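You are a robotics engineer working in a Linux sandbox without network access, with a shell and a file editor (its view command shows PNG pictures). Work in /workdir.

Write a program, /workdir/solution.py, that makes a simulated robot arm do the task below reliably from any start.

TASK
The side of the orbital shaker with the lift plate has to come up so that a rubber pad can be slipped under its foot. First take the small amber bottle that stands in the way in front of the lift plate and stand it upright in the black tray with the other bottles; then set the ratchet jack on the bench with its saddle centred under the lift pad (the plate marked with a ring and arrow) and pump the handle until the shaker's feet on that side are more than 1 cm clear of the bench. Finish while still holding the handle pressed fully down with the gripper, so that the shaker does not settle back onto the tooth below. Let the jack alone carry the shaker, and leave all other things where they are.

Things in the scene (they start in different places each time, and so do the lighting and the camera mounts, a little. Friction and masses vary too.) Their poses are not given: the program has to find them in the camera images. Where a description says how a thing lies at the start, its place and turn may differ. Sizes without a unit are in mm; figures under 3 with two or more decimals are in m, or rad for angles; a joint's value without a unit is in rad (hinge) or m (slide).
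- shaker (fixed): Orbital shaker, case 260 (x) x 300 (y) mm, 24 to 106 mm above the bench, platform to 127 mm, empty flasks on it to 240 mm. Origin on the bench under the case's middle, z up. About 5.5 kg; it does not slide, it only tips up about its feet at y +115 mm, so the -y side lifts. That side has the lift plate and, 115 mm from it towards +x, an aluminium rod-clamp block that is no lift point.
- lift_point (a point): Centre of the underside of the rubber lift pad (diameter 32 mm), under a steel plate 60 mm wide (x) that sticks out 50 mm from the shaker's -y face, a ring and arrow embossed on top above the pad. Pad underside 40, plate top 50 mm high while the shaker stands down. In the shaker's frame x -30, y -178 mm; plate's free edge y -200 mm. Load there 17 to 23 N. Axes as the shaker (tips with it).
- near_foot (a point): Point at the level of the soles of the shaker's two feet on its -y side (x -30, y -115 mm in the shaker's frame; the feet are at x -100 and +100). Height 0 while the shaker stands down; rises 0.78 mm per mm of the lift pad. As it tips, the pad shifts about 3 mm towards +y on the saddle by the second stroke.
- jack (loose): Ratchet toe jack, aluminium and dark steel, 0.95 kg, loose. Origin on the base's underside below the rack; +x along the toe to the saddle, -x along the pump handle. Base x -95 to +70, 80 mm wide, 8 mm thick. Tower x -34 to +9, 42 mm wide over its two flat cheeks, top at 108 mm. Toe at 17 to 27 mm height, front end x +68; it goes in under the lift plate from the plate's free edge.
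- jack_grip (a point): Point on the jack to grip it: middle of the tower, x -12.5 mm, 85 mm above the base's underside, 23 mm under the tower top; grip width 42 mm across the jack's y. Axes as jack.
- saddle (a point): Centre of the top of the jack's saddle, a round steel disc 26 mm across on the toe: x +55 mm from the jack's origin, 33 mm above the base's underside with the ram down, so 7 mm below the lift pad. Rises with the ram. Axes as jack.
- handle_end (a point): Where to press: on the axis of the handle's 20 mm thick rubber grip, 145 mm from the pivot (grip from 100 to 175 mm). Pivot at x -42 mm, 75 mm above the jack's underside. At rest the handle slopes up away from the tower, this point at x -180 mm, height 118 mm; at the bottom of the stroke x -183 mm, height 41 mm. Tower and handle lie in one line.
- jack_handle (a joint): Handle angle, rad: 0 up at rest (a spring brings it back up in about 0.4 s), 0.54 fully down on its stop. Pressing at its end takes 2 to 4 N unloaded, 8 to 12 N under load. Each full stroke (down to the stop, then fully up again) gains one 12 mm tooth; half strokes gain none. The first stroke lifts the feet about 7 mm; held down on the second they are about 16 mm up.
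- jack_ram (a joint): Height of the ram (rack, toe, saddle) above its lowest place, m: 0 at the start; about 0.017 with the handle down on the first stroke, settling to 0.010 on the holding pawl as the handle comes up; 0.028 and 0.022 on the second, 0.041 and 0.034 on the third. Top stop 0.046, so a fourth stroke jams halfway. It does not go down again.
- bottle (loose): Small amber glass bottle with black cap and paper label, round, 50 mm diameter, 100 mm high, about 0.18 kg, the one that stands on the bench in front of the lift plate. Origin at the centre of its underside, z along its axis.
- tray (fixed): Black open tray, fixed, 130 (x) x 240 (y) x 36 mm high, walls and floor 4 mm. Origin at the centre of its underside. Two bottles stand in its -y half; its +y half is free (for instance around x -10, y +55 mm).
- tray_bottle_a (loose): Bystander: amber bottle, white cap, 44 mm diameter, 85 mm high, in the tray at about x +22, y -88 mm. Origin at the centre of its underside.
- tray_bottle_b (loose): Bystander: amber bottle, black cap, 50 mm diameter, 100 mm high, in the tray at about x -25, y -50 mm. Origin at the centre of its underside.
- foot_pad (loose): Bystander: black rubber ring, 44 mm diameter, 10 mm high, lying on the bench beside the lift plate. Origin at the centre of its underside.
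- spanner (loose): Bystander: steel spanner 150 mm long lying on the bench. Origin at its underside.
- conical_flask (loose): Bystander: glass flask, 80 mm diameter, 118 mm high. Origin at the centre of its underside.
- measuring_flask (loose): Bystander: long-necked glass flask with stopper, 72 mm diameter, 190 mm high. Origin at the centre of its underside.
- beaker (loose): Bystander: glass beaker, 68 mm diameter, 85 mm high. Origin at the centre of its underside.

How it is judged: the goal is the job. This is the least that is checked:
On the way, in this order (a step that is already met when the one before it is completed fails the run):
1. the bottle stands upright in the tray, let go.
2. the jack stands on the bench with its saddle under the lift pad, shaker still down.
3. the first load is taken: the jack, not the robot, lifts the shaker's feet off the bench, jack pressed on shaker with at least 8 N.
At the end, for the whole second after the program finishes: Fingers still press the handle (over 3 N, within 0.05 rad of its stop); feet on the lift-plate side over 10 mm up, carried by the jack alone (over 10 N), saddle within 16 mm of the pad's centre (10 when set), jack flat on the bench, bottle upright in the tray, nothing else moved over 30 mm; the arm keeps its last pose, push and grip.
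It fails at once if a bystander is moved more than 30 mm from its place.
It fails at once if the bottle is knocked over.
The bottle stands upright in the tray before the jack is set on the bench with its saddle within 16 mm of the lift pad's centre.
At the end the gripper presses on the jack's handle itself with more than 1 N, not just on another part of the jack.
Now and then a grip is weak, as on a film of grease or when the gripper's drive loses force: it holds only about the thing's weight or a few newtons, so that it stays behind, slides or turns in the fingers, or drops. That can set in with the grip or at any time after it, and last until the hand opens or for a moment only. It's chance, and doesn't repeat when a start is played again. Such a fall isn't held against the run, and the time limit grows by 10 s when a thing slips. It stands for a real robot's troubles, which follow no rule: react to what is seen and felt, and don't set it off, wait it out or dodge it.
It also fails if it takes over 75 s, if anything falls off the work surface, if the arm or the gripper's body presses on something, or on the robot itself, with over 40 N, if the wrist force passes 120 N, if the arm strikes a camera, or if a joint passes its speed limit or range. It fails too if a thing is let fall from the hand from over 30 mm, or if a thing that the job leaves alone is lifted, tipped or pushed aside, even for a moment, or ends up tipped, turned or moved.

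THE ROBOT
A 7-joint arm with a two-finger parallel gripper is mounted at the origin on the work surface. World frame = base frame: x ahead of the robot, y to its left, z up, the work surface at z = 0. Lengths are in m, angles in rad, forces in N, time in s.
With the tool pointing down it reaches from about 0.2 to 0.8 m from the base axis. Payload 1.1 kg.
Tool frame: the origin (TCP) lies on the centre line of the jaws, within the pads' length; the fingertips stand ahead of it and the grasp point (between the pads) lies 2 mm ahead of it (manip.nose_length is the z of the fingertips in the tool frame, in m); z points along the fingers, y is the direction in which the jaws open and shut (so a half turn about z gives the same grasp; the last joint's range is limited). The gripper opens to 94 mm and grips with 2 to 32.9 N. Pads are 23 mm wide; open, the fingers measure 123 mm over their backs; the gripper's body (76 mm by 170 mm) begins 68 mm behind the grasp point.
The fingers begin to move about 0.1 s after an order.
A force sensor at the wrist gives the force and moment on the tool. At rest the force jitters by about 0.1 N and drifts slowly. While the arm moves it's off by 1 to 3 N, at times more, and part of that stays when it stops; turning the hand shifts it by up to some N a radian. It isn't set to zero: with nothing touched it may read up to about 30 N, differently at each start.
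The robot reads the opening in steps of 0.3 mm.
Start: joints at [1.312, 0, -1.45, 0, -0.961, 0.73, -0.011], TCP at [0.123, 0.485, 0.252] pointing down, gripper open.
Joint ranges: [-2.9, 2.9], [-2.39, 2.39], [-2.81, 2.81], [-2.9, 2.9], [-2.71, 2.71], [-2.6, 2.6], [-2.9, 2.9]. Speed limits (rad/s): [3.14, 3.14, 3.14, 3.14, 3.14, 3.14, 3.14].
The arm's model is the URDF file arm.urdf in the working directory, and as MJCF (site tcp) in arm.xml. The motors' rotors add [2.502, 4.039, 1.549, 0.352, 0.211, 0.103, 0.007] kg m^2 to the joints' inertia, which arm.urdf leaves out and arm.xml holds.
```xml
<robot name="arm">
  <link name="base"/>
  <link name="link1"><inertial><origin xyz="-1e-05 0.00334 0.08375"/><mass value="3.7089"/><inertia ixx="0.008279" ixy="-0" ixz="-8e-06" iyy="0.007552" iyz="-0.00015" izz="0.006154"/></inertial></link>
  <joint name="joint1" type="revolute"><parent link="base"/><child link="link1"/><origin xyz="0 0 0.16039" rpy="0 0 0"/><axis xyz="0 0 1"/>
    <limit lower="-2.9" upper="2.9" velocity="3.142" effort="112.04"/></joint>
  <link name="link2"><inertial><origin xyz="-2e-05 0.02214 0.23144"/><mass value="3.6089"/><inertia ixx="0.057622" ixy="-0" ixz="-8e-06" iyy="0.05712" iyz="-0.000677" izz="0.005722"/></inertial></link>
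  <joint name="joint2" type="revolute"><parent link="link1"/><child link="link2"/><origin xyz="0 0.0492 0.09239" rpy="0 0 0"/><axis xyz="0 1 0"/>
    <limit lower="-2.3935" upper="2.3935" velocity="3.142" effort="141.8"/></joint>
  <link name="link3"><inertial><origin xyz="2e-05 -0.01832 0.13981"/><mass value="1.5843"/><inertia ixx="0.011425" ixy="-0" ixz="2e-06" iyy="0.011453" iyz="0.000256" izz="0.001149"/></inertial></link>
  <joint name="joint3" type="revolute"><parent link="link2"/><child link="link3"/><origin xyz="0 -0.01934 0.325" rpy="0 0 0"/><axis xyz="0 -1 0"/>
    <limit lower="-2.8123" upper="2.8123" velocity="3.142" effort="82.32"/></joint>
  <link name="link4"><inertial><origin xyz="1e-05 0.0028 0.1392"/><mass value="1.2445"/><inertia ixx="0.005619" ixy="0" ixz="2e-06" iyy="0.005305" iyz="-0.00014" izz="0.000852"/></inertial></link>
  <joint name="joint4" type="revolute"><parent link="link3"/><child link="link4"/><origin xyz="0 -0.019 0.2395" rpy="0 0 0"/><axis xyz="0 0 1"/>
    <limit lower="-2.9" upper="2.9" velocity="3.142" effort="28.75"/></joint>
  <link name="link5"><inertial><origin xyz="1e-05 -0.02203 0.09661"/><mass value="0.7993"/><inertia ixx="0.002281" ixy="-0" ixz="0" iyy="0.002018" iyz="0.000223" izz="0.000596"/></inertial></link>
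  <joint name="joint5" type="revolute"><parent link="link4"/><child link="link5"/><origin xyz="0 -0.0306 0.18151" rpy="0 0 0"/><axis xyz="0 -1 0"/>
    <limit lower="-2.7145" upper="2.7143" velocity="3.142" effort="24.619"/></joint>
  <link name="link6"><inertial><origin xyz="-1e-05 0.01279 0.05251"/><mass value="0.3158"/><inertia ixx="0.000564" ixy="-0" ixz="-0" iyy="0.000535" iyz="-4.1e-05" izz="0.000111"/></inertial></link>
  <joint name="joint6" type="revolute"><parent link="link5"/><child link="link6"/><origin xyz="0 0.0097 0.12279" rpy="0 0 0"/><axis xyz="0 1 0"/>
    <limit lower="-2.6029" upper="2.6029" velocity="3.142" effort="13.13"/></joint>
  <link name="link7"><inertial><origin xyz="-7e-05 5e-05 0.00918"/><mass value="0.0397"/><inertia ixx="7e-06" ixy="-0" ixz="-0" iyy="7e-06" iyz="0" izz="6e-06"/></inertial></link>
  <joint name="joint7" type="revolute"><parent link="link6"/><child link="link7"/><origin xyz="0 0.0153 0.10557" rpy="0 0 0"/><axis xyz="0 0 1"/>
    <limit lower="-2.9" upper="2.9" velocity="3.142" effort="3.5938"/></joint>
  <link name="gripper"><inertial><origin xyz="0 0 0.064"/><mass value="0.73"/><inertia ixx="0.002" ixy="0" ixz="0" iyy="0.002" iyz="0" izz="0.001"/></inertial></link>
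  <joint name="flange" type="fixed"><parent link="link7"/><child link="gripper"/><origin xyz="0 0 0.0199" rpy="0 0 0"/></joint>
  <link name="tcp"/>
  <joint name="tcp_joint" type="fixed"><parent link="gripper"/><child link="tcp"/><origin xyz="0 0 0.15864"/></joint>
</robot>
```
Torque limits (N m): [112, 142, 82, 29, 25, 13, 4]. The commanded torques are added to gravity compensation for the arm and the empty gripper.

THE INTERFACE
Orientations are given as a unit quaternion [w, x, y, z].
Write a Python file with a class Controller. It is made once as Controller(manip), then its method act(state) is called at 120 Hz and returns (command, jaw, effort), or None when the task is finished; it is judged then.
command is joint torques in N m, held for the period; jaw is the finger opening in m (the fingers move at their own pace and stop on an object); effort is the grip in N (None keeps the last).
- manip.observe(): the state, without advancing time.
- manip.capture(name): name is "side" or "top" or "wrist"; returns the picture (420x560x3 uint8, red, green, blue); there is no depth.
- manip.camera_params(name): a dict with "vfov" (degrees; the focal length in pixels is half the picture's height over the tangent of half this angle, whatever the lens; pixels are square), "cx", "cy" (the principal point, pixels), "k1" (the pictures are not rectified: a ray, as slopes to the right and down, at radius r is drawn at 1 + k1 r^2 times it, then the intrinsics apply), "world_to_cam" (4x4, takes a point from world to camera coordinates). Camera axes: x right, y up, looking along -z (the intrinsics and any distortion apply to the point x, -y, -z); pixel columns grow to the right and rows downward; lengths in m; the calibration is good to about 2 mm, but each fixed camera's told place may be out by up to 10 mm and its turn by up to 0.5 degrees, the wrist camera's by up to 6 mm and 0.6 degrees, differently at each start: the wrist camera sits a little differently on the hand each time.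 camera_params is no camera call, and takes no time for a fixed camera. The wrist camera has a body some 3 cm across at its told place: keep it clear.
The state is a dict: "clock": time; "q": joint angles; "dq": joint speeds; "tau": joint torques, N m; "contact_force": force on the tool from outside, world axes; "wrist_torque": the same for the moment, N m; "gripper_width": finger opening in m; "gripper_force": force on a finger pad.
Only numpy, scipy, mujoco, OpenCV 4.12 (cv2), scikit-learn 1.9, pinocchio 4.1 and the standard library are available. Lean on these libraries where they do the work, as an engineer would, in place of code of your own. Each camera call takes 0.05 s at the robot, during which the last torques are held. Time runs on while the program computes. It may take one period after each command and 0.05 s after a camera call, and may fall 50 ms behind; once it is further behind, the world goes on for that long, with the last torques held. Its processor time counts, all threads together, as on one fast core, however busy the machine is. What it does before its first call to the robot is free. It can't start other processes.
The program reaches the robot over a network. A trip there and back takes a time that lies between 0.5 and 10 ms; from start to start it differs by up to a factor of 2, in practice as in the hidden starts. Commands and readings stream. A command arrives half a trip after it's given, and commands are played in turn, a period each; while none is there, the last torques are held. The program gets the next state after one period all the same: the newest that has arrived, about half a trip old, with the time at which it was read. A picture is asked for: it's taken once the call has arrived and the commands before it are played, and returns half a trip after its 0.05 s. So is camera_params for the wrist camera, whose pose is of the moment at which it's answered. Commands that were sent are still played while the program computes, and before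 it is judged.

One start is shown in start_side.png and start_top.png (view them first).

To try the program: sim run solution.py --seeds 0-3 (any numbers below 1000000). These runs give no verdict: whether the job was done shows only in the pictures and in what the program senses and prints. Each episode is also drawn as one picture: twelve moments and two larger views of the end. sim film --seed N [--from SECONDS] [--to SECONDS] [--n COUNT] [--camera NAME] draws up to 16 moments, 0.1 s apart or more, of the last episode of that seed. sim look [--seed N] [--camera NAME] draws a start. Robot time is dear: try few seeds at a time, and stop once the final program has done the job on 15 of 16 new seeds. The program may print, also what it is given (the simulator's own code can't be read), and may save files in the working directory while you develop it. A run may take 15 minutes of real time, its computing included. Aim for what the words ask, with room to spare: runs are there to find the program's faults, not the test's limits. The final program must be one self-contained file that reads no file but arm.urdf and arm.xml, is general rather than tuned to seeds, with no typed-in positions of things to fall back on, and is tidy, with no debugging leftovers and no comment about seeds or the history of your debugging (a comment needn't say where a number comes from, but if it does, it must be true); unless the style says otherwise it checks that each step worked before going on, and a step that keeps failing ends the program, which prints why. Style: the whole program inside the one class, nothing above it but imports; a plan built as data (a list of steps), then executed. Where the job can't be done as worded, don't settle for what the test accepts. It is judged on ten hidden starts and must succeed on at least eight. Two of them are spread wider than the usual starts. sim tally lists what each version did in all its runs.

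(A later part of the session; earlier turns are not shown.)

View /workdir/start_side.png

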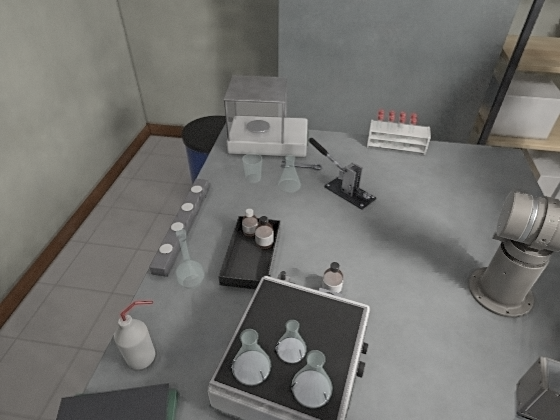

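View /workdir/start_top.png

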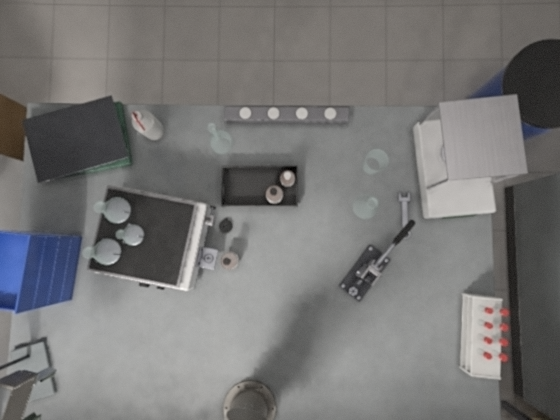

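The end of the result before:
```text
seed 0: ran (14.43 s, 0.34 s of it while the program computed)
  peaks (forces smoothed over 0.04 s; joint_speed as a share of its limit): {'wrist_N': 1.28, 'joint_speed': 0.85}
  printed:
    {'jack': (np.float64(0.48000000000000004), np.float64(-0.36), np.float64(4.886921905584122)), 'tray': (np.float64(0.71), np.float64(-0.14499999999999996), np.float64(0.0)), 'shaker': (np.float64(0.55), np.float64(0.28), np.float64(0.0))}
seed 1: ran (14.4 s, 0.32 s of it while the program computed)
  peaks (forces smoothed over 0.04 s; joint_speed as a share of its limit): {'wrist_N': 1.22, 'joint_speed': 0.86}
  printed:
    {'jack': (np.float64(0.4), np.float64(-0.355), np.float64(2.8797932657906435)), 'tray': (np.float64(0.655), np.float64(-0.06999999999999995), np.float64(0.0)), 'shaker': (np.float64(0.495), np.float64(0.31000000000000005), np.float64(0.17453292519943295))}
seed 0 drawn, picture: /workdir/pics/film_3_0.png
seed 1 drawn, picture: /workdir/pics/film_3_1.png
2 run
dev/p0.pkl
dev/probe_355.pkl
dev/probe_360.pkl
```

```bash
cd /workdir; cat > dev/a.py <<'E'
import pickle,numpy as np,cv2,mujoco
np.set_printoptions(precision=4,suppress=True,linewidth=170)
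m=mujoco.MjModel.from_xml_path('arm.xml');D=mujoco.MjData(m)
def fk(q):
    D.qpos[:]=q;mujoco.mj_forward(m,D);T=np.eye(4);T[:3,:3]=D.site_xmat[0].reshape(3,3);T[:3,3]=D.site_xpos[0];return T
for n in (360,355):
    d=pickle.load(open(f'dev/probe_{n}.pkl','rb'));W=[s for s in d['shots'] if s['name']=='wrist']
    for s in W:
        T=fk(s['q']);C=np.linalg.inv(T)@np.linalg.inv(s['cam']['world_to_cam']);print(s['tag'],C[:3,3],cv2.Rodrigues(C[:3,:3])[0].ravel(),T[:3,3]-s['x'][:3])
    cv2.imwrite(f'dev/m{n}.png',np.vstack([np.hstack([s['im'][...,::-1] for s in W[i:i+3]]) for i in (0,3)]))
    L=np.array(d['log']);np.save(f'dev/log{n}.npy',L)
    print('err',np.abs(L[:,1:8]-L[:,15:22]).max(0),'noise',L[5:30,1:8].std(0),L[5:30,8:15].std(0))
try:
    import matplotlib;matplotlib.use('Agg');import matplotlib.pyplot as plt
    f,a=plt.subplots(8,3,figsize=(20,14))
    for j in range(7):
        a[j,0].plot(L[:,0],L[:,15+j]-L[:,1+j]);a[j,1].plot(L[:,0],L[:,29+j]);a[j,2].plot(L[:,22+j],L[:,29+j],'.')
    a[7,0].plot(L[:,0],L[:,43:46]-L[0,43:46]);a[7,1].plot(L[:,0],L[:,46:49]-L[0,46:49]);a[7,2].plot(np.diff(L[:,0]));plt.tight_layout();plt.savefig('dev/m.png',dpi=90)
except ImportError as e:print(e)
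E
python3 dev/a.py
```

View /workdir/dev/m360.png

View /workdir/dev/m355.png

```text
plate_hi [-0.0786  0.021  -0.1376] [ 2.0619 -2.0605 -0.3081] [ 0.0005 -0.0036  0.0005]
plate+ [-0.0786  0.021  -0.1376] [ 2.0618 -2.0604 -0.308 ] [ 0.0001  0.0002 -0.0003]
plate- [-0.0786  0.021  -0.1376] [ 2.0618 -2.0604 -0.308 ] [-0.0001  0.0002  0.    ]
tray [-0.0786  0.021  -0.1376] [ 2.0618 -2.0604 -0.308 ] [-0.0006 -0.0022  0.0009]
jack [-0.0786  0.021  -0.1376] [ 2.0618 -2.0604 -0.308 ] [-0.0004 -0.0005 -0.0001]
jack90 [-0.0786  0.0209 -0.1373] [ 2.0614 -2.0601 -0.3078] [-0.0016  0.0009 -0.0015]
err [0.0158 0.0137 0.02   0.0002 0.0229 0.0431 0.1028] noise [0. 0. 0. 0. 0. 0. 0.] [0.0008 0.0006 0.0006 0.0006 0.0004 0.0006 0.0006]
plate_hi [-0.0786  0.021  -0.1376] [ 2.0619 -2.0605 -0.308 ] [ 0.0007 -0.0034  0.0005]
plate+ [-0.0786  0.021  -0.1376] [ 2.0619 -2.0604 -0.308 ] [ 0.      0.0002 -0.0003]
plate- [-0.0787  0.0207 -0.1376] [ 2.063  -2.061  -0.3096] [ 0.0006  0.0004 -0.0001]
tray [-0.0786  0.021  -0.1376] [ 2.0619 -2.0605 -0.3081] [-0.0002 -0.002   0.0006]
jack [-0.0786  0.021  -0.1376] [ 2.0619 -2.0604 -0.308 ] [-0.0008 -0.0007  0.0001]
jack90 [-0.0786  0.021  -0.1376] [ 2.0619 -2.0604 -0.3083] [0.0003 0.0003 0.0001]
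err [0.0157 0.0135 0.0197 0.0002 0.023  0.0433 0.1344] noise [0. 0. 0. 0. 0. 0. 0.] [0.0007 0.0006 0.0006 0.0008 0.0007 0.0006 0.0007]
No module named 'matplotlib'
```

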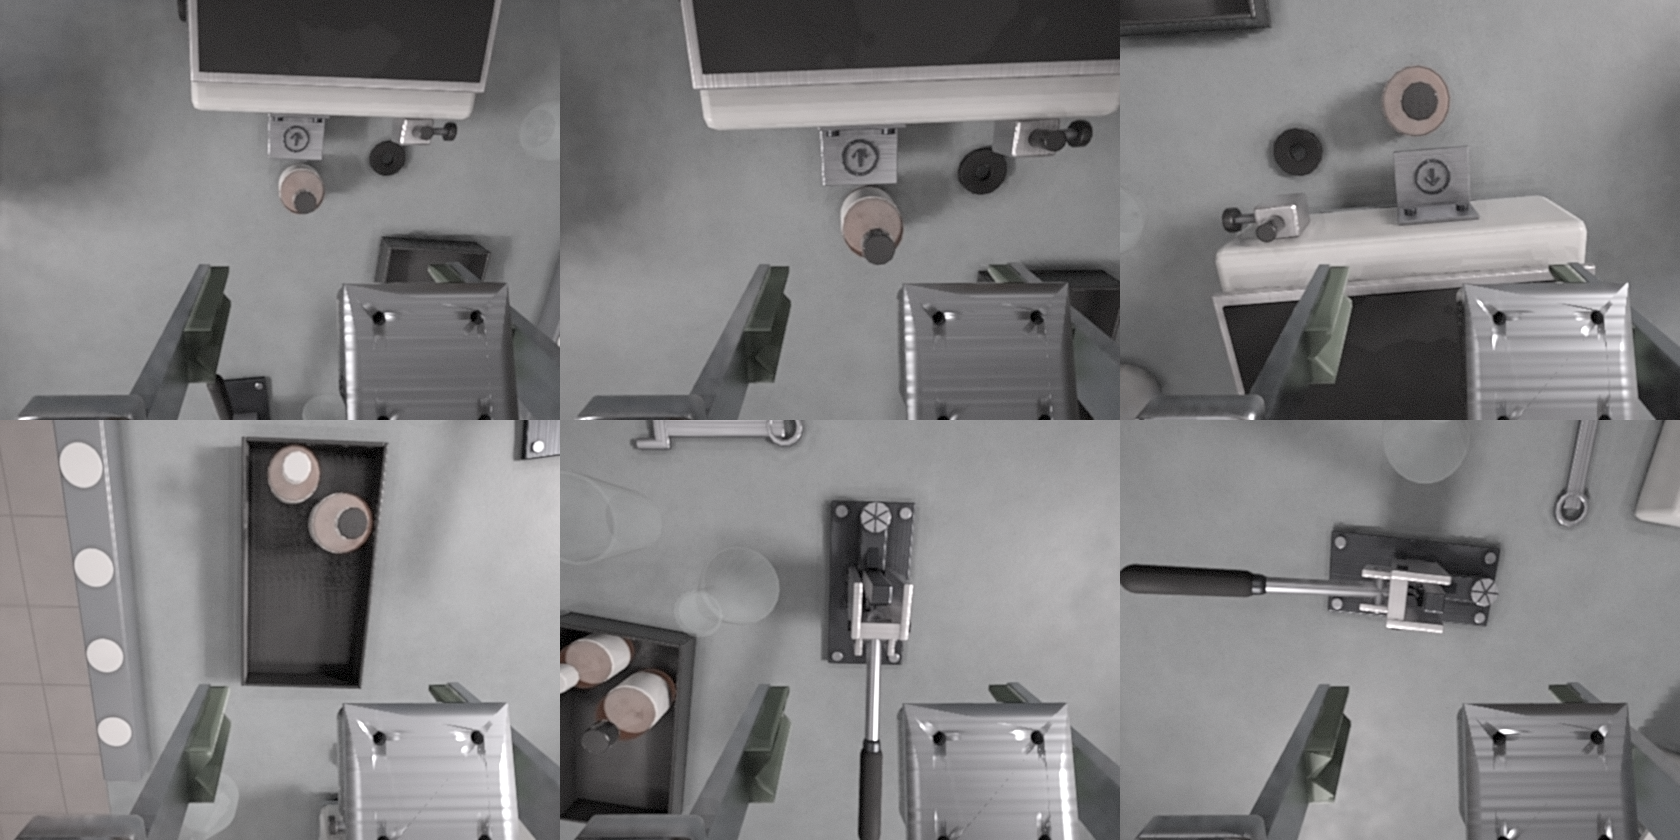

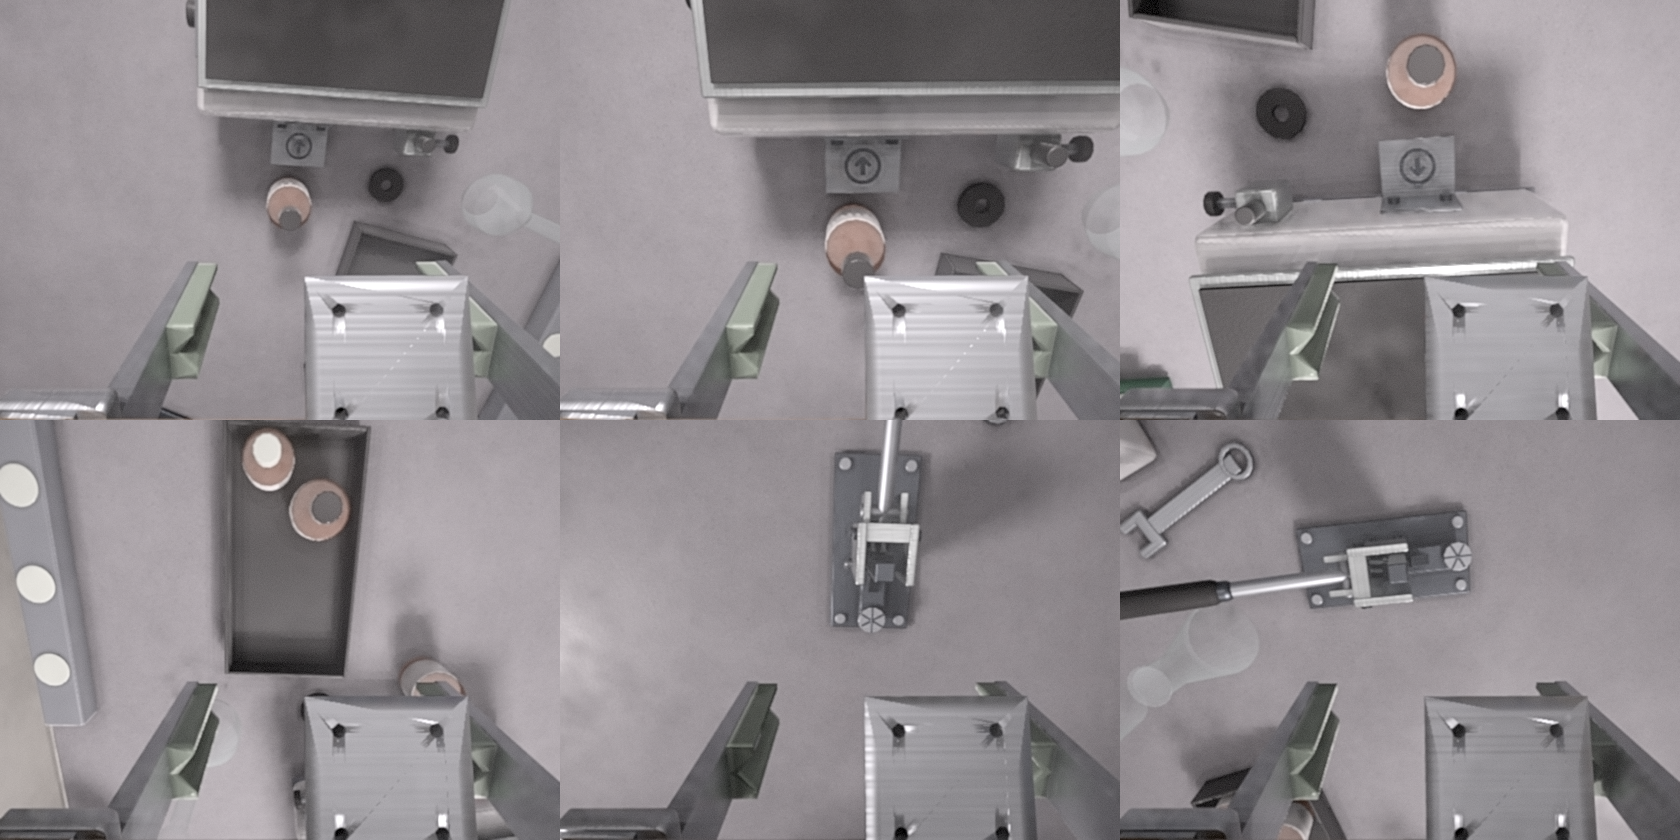

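```bash
cd /workdir; cat > dev/b.py <<'E'
import pickle,numpy as np,cv2,mujoco,sys
from scipy.ndimage import uniform_filter1d as uf
sys.path.insert(0,'dev');from r import proj
np.set_printoptions(precision=3,suppress=True,linewidth=170)
m=mujoco.MjModel.from_xml_path('arm.xml');m.opt.gravity[:]=0;D=mujoco.MjData(m)
def plot(rows,fn,w=600,h=130):
    out=[]
    for r in rows:
        o=[]
        for x,y in r:
            im=np.full((h,w,3),255,'u1');y=np.atleast_2d(y.T).T;lo,hi=y.min(),y.max()+1e-9
            X=((x-x.min())/(np.ptp(x)+1e-9)*(w-1)).astype(int)
            z=int((hi)/(hi-lo)*(h-1));cv2.line(im,(0,z),(w,z),(200,200,200))
            for k in range(y.shape[1]):
                Y=((hi-y[:,k])/(hi-lo)*(h-1)).astype(int);im[Y,X]=[(0,0,255),(0,160,0),(255,0,0),(0,0,0)][k%4]
            cv2.putText(im,f'{lo:.3g}..{hi:.3g}  x {x.min():.3g}..{x.max():.3g}',(2,12),0,.4,(0,0,0));im[-1]=0;im[:,-1]=0;o.append(im)
        out.append(np.hstack(o))
    cv2.imwrite(fn,np.vstack(out))
if __name__=='__main__':
  for n in (360,355):
    L=np.load(f'dev/log{n}.npy');t=L[:,0];q=L[:,1:8];dq=L[:,8:15];a=uf(np.gradient(dq,t,axis=0),7,axis=0);res=[]
    for i in range(len(L)):
        D.qpos[:]=q[i];D.qvel[:]=dq[i];D.qacc[:]=a[i];mujoco.mj_inverse(m,D);res.append(D.qfrc_inverse.copy())
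    res=uf(np.roll(L[:,29:36],1,0),7,axis=0)-res
    for j in range(7):
        k=abs(dq[:,j])>.03
        if k.sum()>10:print(j,np.linalg.lstsq(np.c_[np.sign(dq[k,j]),dq[k,j],a[k,j],np.ones(k.sum())],res[k,j],rcond=None)[0])
    print(np.unique(np.diff(t).round(4),return_counts=True))
  plot([[(t,L[:,15+j]-q[:,j]),(t,res[:,j]),(dq[:,j],res[:,j])] for j in range(7)]+[[(t,L[:,43:46]-L[0,43:46]),(t,L[:,46:49]-L[0,46:49]),(t,dq[:,:3])]],'dev/m.png')
  d=pickle.load(open('dev/probe_360.pkl','rb'));S={s['tag']:s for s in d['shots']}
  def rect(tag,c,a,z,hw=.1,s=.0004):
    X,Y=np.meshgrid(np.arange(-hw,hw,s),-np.arange(-hw,hw,s));P=np.stack([c[0]+X*np.cos(a)-Y*np.sin(a),c[1]+X*np.sin(a)+Y*np.cos(a),X*0+z],-1)
    return cv2.remap(S[tag]['im'][...,::-1],proj(S[tag]['cam'],P).astype('f4'),None,cv2.INTER_CUBIC)
  J=d['P']['jack']
  cv2.imwrite('dev/m2.png',np.vstack([np.hstack([rect('jack',J,J[2],.009,.125,.0004),rect('jack90',J,J[2],.009,.125,.0004),rect('jack',J,J[2],.108,.125,.0004)]),np.hstack([rect('plate+',(.52,.09),0,.05,.0625,.0002),rect('plate-',(.52,.09),0,.05,.0625,.0002),rect('plate-',(.525,.04),0,.1,.0625,.0002)])]))
E
python3 dev/b.py
```

View /workdir/dev/m.png

View /workdir/dev/m2.png

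```text
0 [ 8.686 11.46  -0.069 -0.02 ]
1 [10.231  5.665 -0.106 -0.074]
2 [ 6.149  3.779 -0.032 -0.003]
4 [ 1.271  0.81  -0.002 -0.003]
5 [ 0.791  0.321 -0.001  0.001]
6 [0.207 0.191 0.001 0.   ]
(array([0.008, 0.008, 0.058, 0.058, 0.067, 0.35 ]), array([984, 492,   4,   2,   1,   1]))
0 [ 8.693 11.438 -0.069 -0.019]
1 [10.127  5.625 -0.06   0.007]
2 [ 6.144  3.799 -0.033  0.003]
4 [ 1.268  0.806 -0.001 -0.001]
5 [ 0.79   0.323 -0.001  0.001]
6 [0.207 0.191 0.001 0.   ]
(array([0.008, 0.008, 0.058, 0.058, 0.067, 0.325]), array([984, 492,   4,   2,   1,   1]))
```

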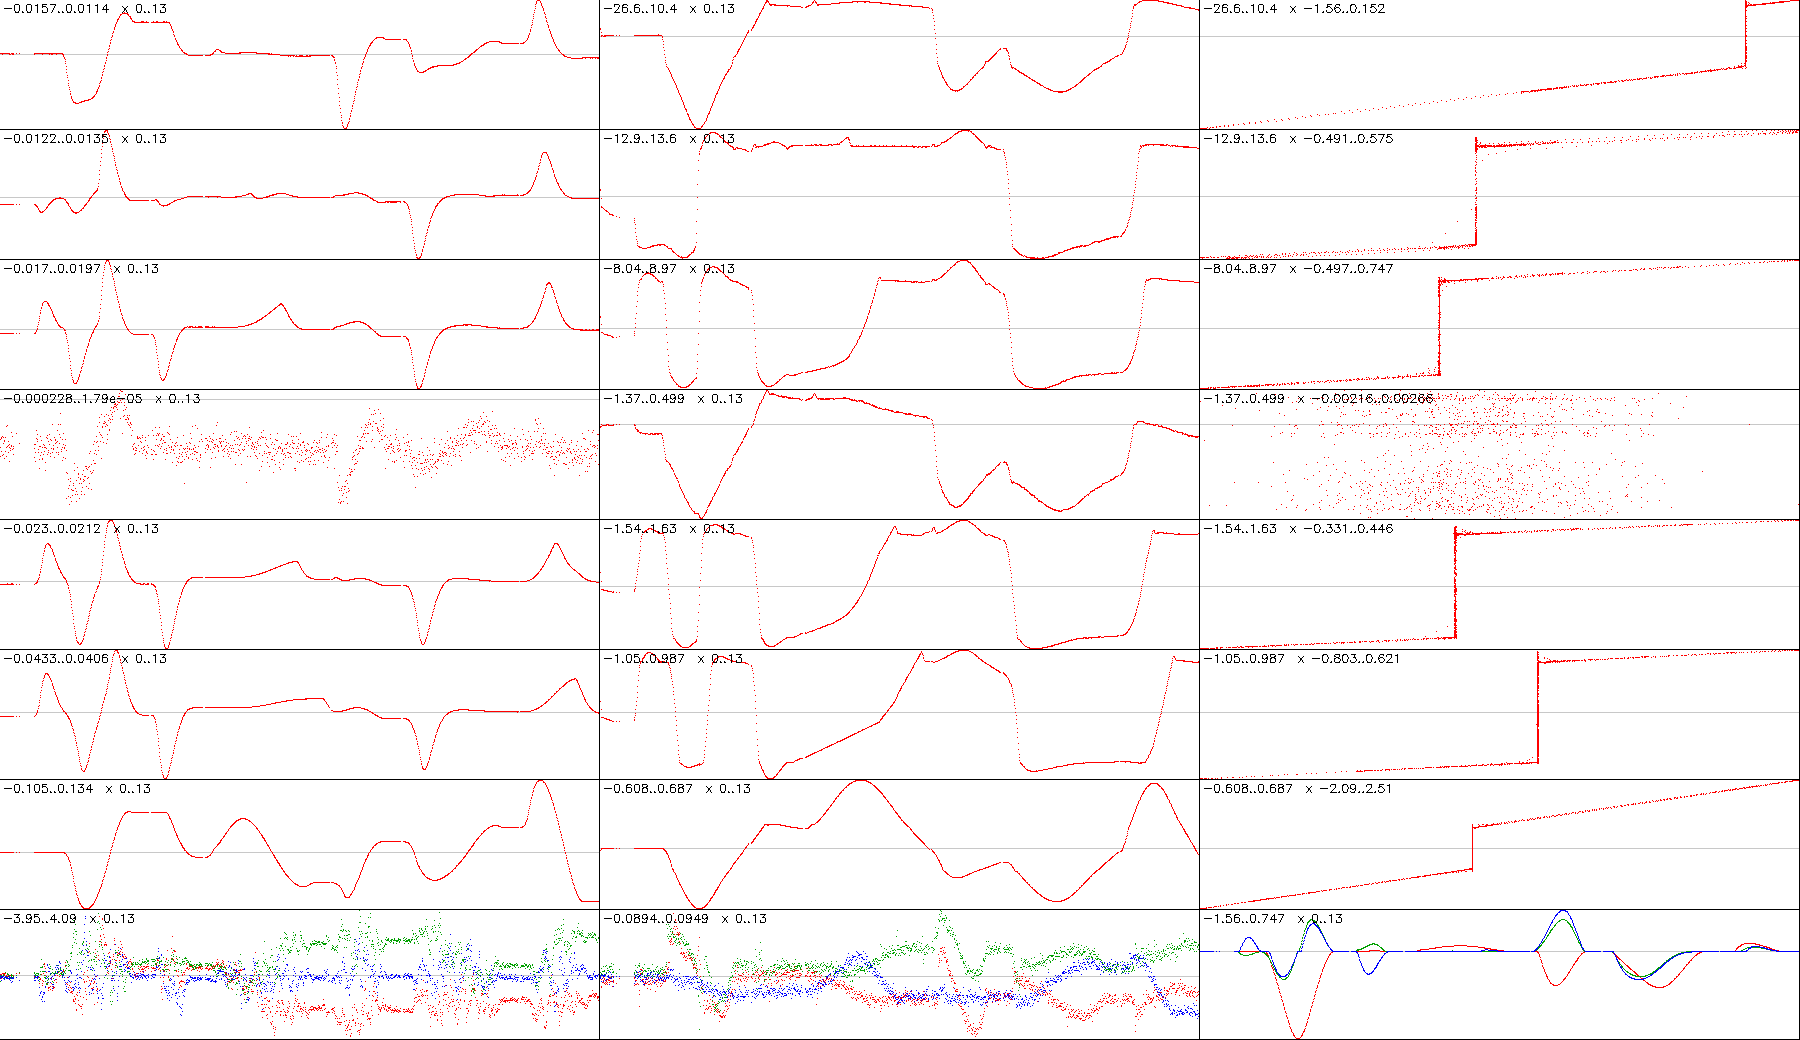

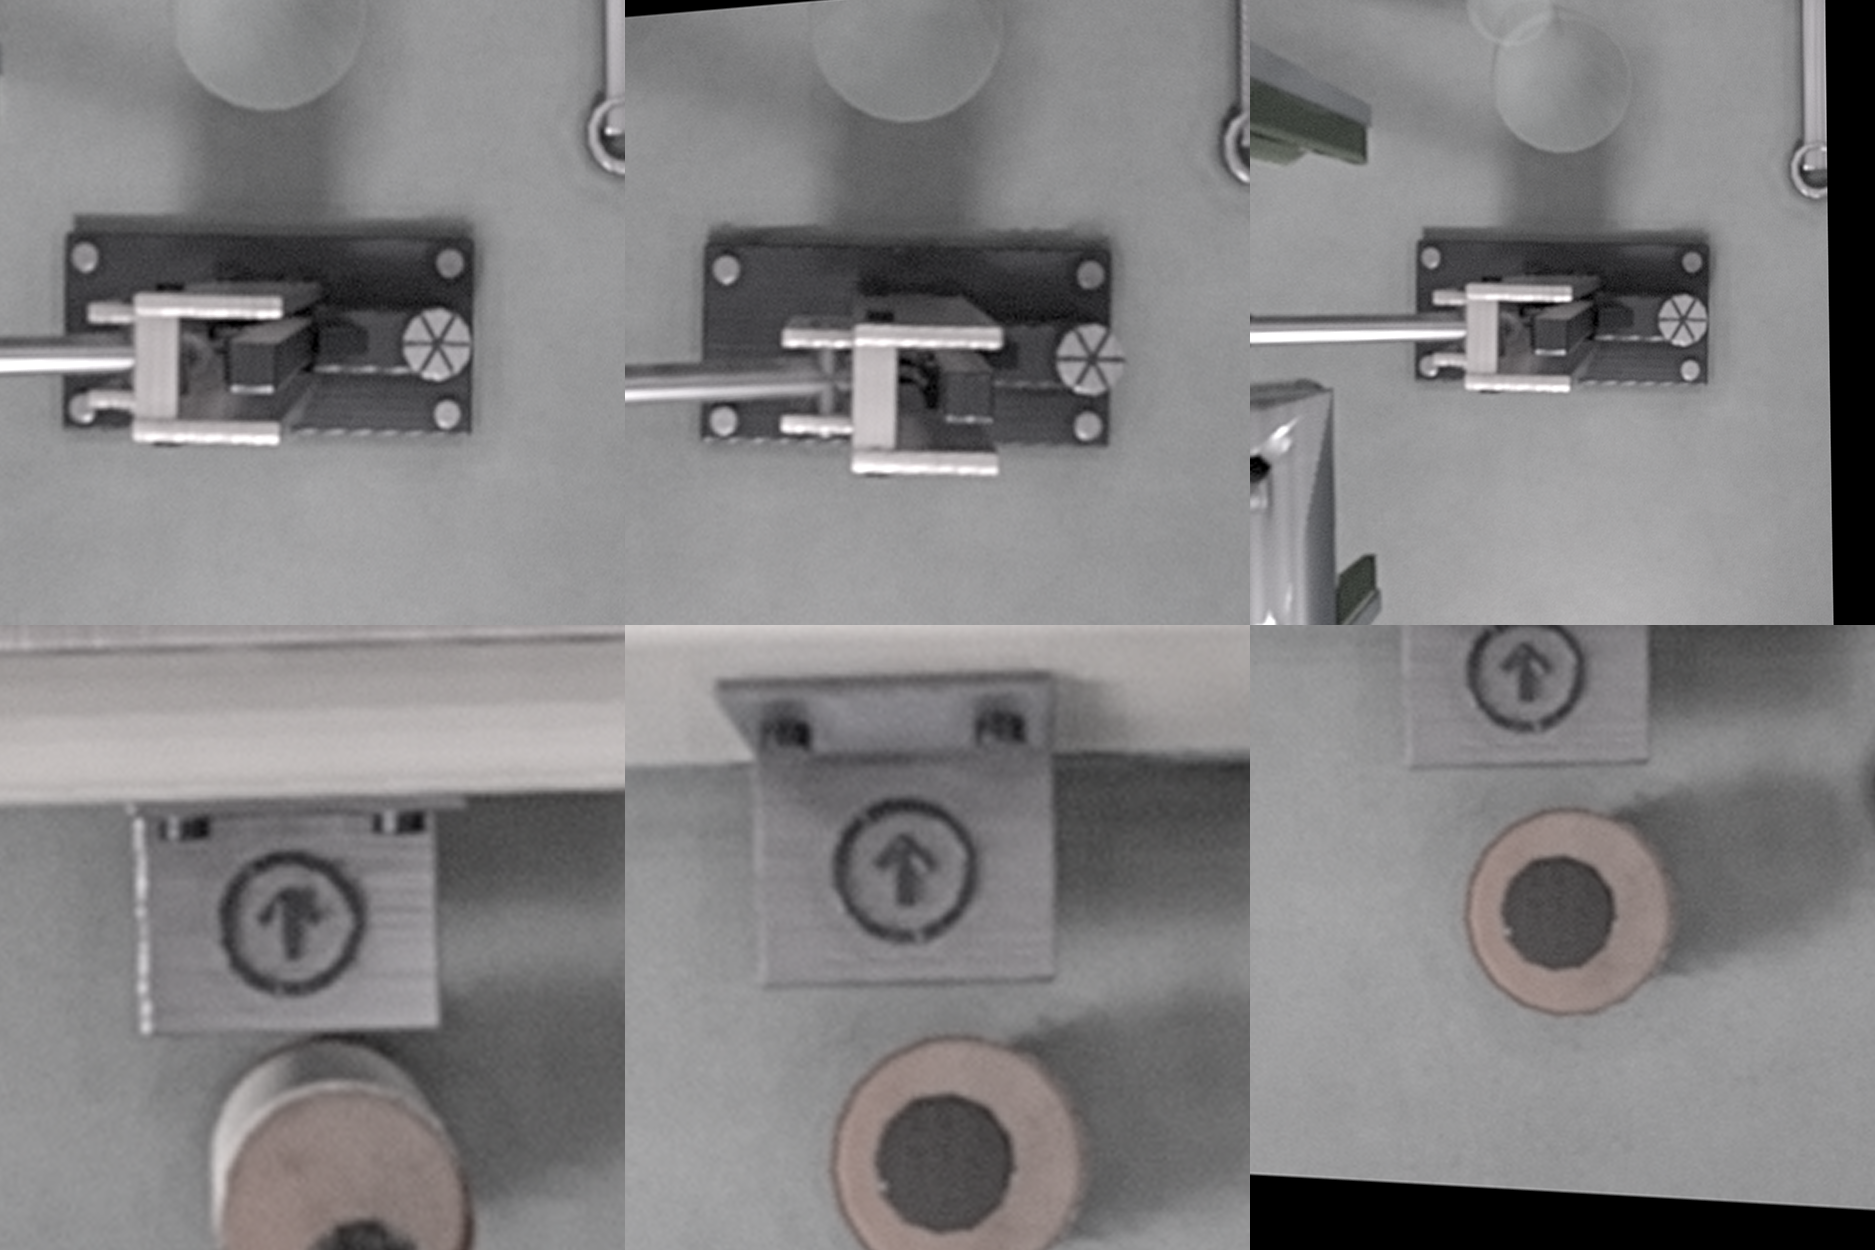

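```bash
cd /workdir; cat > dev/c.py <<'E'
import pickle,numpy as np,cv2,sys
sys.path.insert(0,'dev');from r import proj
a=np.hstack([cv2.resize(cv2.imread(f'dev/top_{s}.png')[110:310,150:390],None,fx=2,fy=2,interpolation=cv2.INTER_CUBIC) for s in (60,46,50,37)])
d=pickle.load(open('dev/probe_360.pkl','rb'));S={s['tag']:s for s in d['shots']}
def vert(s,c,hw=.048,h=.16,st=.0002):
    C=np.linalg.inv(s['cam']['world_to_cam'])[:2,3];n=np.array(c)-C;n/=np.linalg.norm(n);t=np.array([n[1],-n[0]])
    U,Z=np.meshgrid(np.arange(-hw,hw,st)[:480],np.arange(h,0,-st)[:800]);P=np.stack([c[0]+U*t[0],c[1]+U*t[1],Z],-1)
    return cv2.remap(s['im'][...,::-1],proj(s['cam'],P).astype('f4'),None,cv2.INTER_CUBIC)
def tri(obs):
    A=np.zeros((3,3));b=np.zeros(3)
    for t,u,v in obs:
        c=S[t]['cam'];f=210/np.tan(np.radians(c['vfov']/2));C=np.linalg.inv(c['world_to_cam']);w=C[:3,:3]@[(u-c['cx'])/f,-(v-c['cy'])/f,-1];w/=np.linalg.norm(w);Q=np.eye(3)-np.outer(w,w);A+=Q;b+=Q@C[:3,3]
    return np.linalg.solve(A,b)
print('rod top',tri([('plate+',492,139),('plate-',149,229),('plate_hi',421,133)]),'knob',tri([('plate+',521,133),('plate-',112,220),('plate_hi',451,131)]),'cap',tri([('plate+',319,248),('plate-',299,101),('plate_hi',305,203)]),'ring',tri([('plate+',300,157),('plate-',312,177),('plate_hi',296,139)]))
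b=np.hstack([vert(d['shots'][1],(.525,.036)),vert(S['jack'],(.686,-.195)),cv2.resize(S['jack']['im'][200:350,0:180,::-1],(960,800),interpolation=cv2.INTER_CUBIC)])
cv2.imwrite('dev/m.png',np.vstack([a,b]))
E
python3 dev/c.py
```

View /workdir/dev/m.png

```text
rod top [0.61790868 0.11275683 0.12987182] knob [0.65505231 0.11432022 0.10040102] cap [0.5245947  0.04376024 0.1212812 ] ring [0.5144952  0.09669408 0.0801344 ]
```

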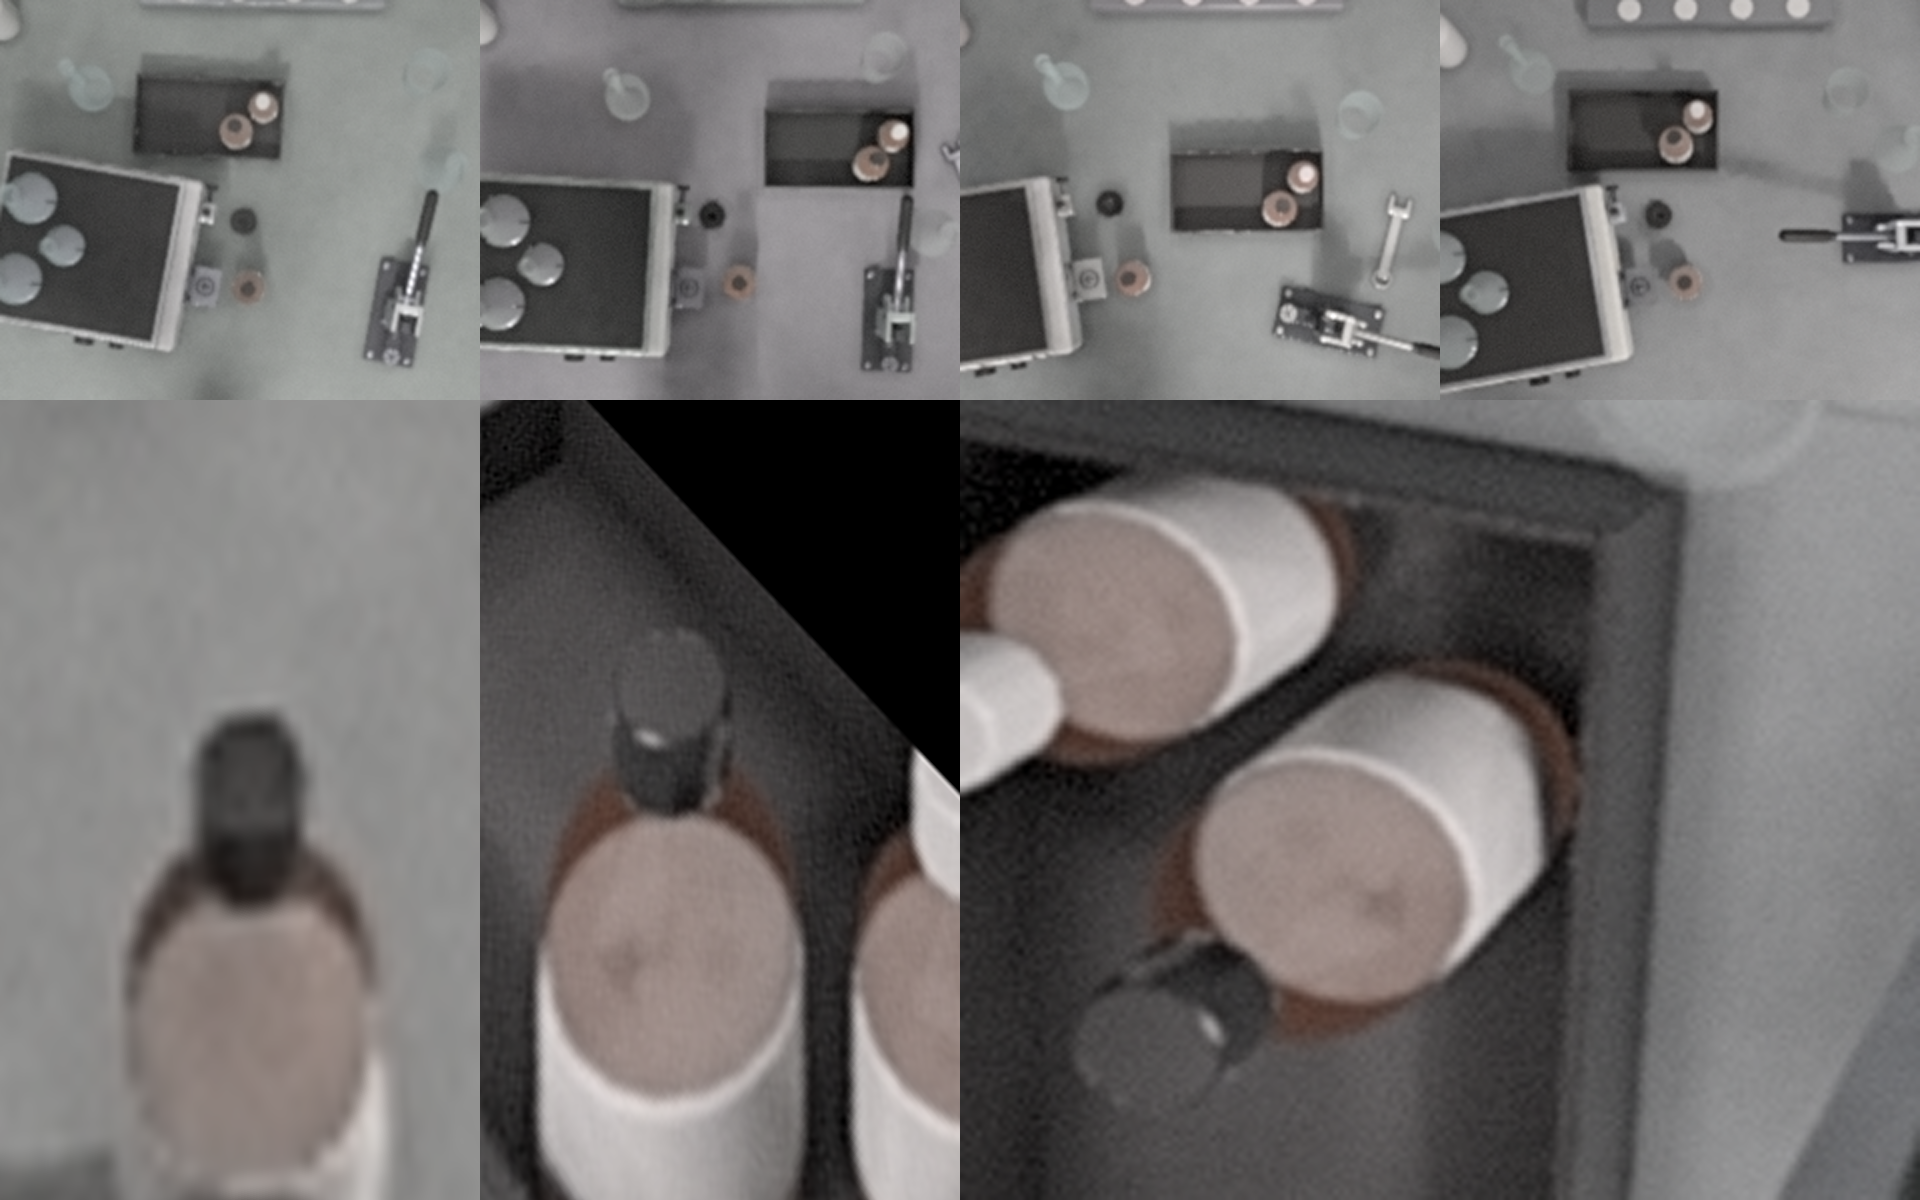

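```bash
cd /workdir; cat > dev/servo.py <<'E'
import numpy as np,mujoco,sys,collections
sys.path.insert(0,'dev');import p1
np.set_printoptions(precision=2,suppress=True,linewidth=170)
FC=np.array([8.69,10.2,6.15,1.5,1.27,.79,.207]);FV=np.array([11.45,5.65,3.8,.8,.81,.32,.19])
def trial(delay,w,z,kp,kd,lam,v0,share,ki,fs=1):
    m=mujoco.MjModel.from_xml_path('arm.xml');m.opt.gravity[:]=0;m.opt.timestep=1/960;m.dof_frictionloss[:]=FC*fs;m.dof_damping[:]=FV;m.opt.integrator=3;m.dof_solimp[:,:2]=.99,.999
    d=mujoco.MjData(m);s=p1.Controller(None);s.c0=-.09;s.x=np.array([.5,.05,.2,1.5]);q=np.array([.1,0,-1.45,0,-.961,.73,-1.4])
    for _ in range(5):q=s.ik(s.x,q)
    d.qpos[:]=q;v=np.zeros(7);I=np.zeros(7);buf=collections.deque([(q,v)]*(delay+1),delay+1);out=[];jit=0
    for x,T in [([.7,-.1,.24,0],1.4),([.52,.03,.2,-1.5],1.4),([.52,.03,.05,-1.5],.9),([.52,.03,.053,-1.5],.3),([.52,.08,.053,-1.5],1.),([.522,.082,.053,-1.52],.4)]:
        mx=0
        for g in (s.move(x,T),s.wait(.2)):
          for _ in g:
            qm,dq=buf[0];qn=s.ik(s.x,q);vn=(qn-q)*120;a=(vn-v)*120;q,v=qn,vn;e=q-qm
            s.D.qpos[:]=qm;s.D.qvel[:]=v;mujoco.mj_fwdPosition(s.M,s.D);mujoco.mj_fwdVelocity(s.M,s.D)
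            tau=np.zeros(7);mujoco.mj_mulM(s.M,s.D,tau,a+w*w*e+2*z*w*(v-dq))
            I=np.clip(I+ki*FC*np.clip(e,-.002,.002)/120,-.3*FC,.3*FC)
            tau+=s.D.qfrc_bias+FV*v+kp*e+kd*(v-dq)+share*FC*np.clip((v+lam*e)/v0,-1,1)+I
            for k in range(8):
                d.qfrc_applied[:]=tau;mujoco.mj_step(m,d);buf.append((d.qpos.copy(),d.qvel+np.random.randn(7)*7e-4))
            p,R,_=s.fk(d.qpos);err=p-s.x[:3]
        out.append(f'{np.linalg.norm(err)*1e3:.2f}/{abs(q-d.qpos).max()*1e3:.1f}/{abs(d.qvel).max():.3f}')
    return ' '.join(out)
kp=np.array([0,0,0,30,60,50,10.]);kd=np.array([0,0,0,0,1,1,.08])
for P in [(17,.85,kp,kd,8,.01,.9,0),(17,.85,kp,kd,15,.01,.9,0),(17,.85,kp,kd,15,.01,.9,500),(17,.85,kp,kd,10,.005,.9,0),(20,.8,kp,kd,20,.01,.9,0)]:
    print(P[:2],P[4:])
    for dl,fs in ((4,1),(18,1),(18,.85),(18,1.15)):print('  ',dl,fs,trial(dl,*P,fs))
E
python3 dev/servo.py; python3 dev/coarse.py > dev/coarse.txt; python3 - <<'E'
import numpy as np,re
def R(a):return np.array([[np.cos(a),-np.sin(a)],[np.sin(a),np.cos(a)]])
def bd(P,pose,b):
    l=(P-pose[:2])@R(pose[2]);return np.linalg.norm(np.maximum(0,np.maximum([b[0],b[2]]-l,l-[b[1],b[3]])),axis=1).min()
o=[]
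for ln in open('dev/coarse.txt'):
    J,T,S=[np.array([float(x) for x in p.split()[i:i+3]])*[1,1,np.pi/180] for p,i in zip(ln.split('|'),(3,2,2))]
    if T[2]>2:T[2]-=np.pi
    pad=S[:2]+R(S[2])@[-.03,-.178];u=R(S[2])@[0,-1];h=pad+np.outer(np.linspace(.05,.28,20),u)
    b=pad+.07*u;dr=T[:2]+R(T[2])@[.005,.05];path=np.linspace(b,dr,30)
    o.append([bd(h,T,(-.065,.065,-.12,.12)),bd(path,S,(-.13,.14,-.185,.15)),bd(path,T,(-.05,.044,-.11,-.025)),bd(dr[None],S,(-.13,.13,-.15,.15)),np.hypot(*J[:2])])
print((np.sort(o,0)[[0,1,2,3,5,8,12,16,32,-1]]*1e3).round())
E
```

```text
(17, 0.85) (8, 0.01, 0.9, 0)
   4 1 0.49/1.0/0.002 0.49/1.0/0.002 0.67/1.0/0.001 0.51/0.8/0.000 0.53/1.1/0.002 0.52/1.0/0.002
   18 1 0.56/1.2/0.002 0.55/1.1/0.002 0.80/1.1/0.001 0.41/0.8/0.000 0.53/1.1/0.002 0.49/1.0/0.002
   18 0.85 0.27/0.6/0.001 0.29/0.7/0.002 0.39/0.4/0.000 0.35/0.6/0.000 0.26/0.5/0.001 0.19/0.6/0.001
   18 1.15 1.46/3.1/0.003 1.43/3.1/0.003 2.04/2.9/0.001 1.10/1.5/0.001 1.38/3.4/0.003 1.34/3.3/0.003
(17, 0.85) (15, 0.01, 0.9, 0)
   4 1 0.48/1.0/0.003 0.48/1.0/0.003 0.61/1.0/0.001 0.48/0.8/0.001 0.48/1.0/0.003 0.50/1.0/0.003
   18 1 0.53/1.2/0.003 0.55/1.1/0.003 0.73/1.1/0.001 0.37/0.8/0.001 0.49/1.0/0.003 0.47/1.0/0.003
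   18 0.85 0.23/1.7/0.072 0.28/1.7/0.077 0.34/1.0/0.123 0.25/2.0/0.078 0.28/0.4/0.002 0.07/2.1/0.030
   18 1.15 1.47/3.1/0.003 1.43/3.1/0.003 2.06/2.9/0.001 1.09/1.5/0.001 1.37/3.4/0.003 1.32/3.3/0.003
(17, 0.85) (15, 0.01, 0.9, 500)
   4 1 0.19/0.6/0.001 0.22/0.5/0.001 0.13/0.4/0.000 0.66/0.7/0.003 0.14/0.3/0.000 0.08/0.2/0.000
   18 1 0.24/0.5/0.001 0.25/0.4/0.001 0.46/0.5/0.000 0.79/0.8/0.002 0.17/0.3/0.000 0.12/0.4/0.000
   18 0.85 0.24/0.5/0.001 0.28/0.5/0.001 0.38/0.4/0.000 0.33/0.3/0.000 0.16/0.3/0.000 0.07/0.3/0.000
   18 1.15 0.22/0.5/0.001 0.25/0.4/0.001 0.60/0.5/0.000 0.94/1.6/0.011 0.17/0.3/0.000 0.11/0.3/0.000
(17, 0.85) (10, 0.005, 0.9, 0)
   4 1 0.49/1.0/0.003 0.48/1.0/0.003 0.59/1.0/0.001 0.45/0.8/0.001 0.48/1.0/0.003 0.50/1.0/0.003
   18 1 0.51/1.2/0.003 0.55/1.1/0.003 0.75/1.1/0.001 0.34/0.8/0.001 0.49/1.0/0.003 0.46/1.0/0.003
   18 0.85 0.26/1.7/0.085 0.19/1.8/0.088 0.37/1.0/0.124 0.25/2.0/0.078 0.10/2.1/0.022 0.23/2.2/0.038
   18 1.15 1.46/3.1/0.003 1.45/3.1/0.003 2.04/2.9/0.001 1.09/1.5/0.001 1.38/3.4/0.003 1.34/3.3/0.003
(20, 0.8) (20, 0.01, 0.9, 0)
   4 1 0.34/0.8/0.003 0.33/0.9/0.003 0.44/0.8/0.001 0.38/0.7/0.001 0.33/0.9/0.003 0.32/0.9/0.003
   18 1 0.39/0.9/0.003 0.38/0.9/0.003 0.56/0.9/0.001 0.28/0.8/0.001 0.36/0.9/0.003 0.31/0.8/0.003
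   18 0.85 0.15/2.5/0.037 0.16/2.5/0.036 0.16/2.4/0.109 0.20/1.3/0.149 0.13/0.2/0.049 0.14/2.4/0.030
   18 1.15 1.03/2.8/0.003 1.03/2.8/0.003 1.45/2.5/0.001 0.71/1.4/0.001 0.97/3.1/0.003 0.92/3.0/0.003
[[  0.   0.  42.  91. 477.]
 [  2.   0.  42. 100. 485.]
 [  4.   0.  52. 103. 488.]
 [ 15.   2.  55. 107. 488.]
 [ 45.  24.  63. 124. 491.]
 [ 50.  57.  75. 128. 494.]
 [ 69.  63.  75. 138. 509.]
 [ 89.  63.  75. 151. 512.]
 [130.  63.  75. 188. 542.]
 [229.  63.  75. 334. 700.]]
```

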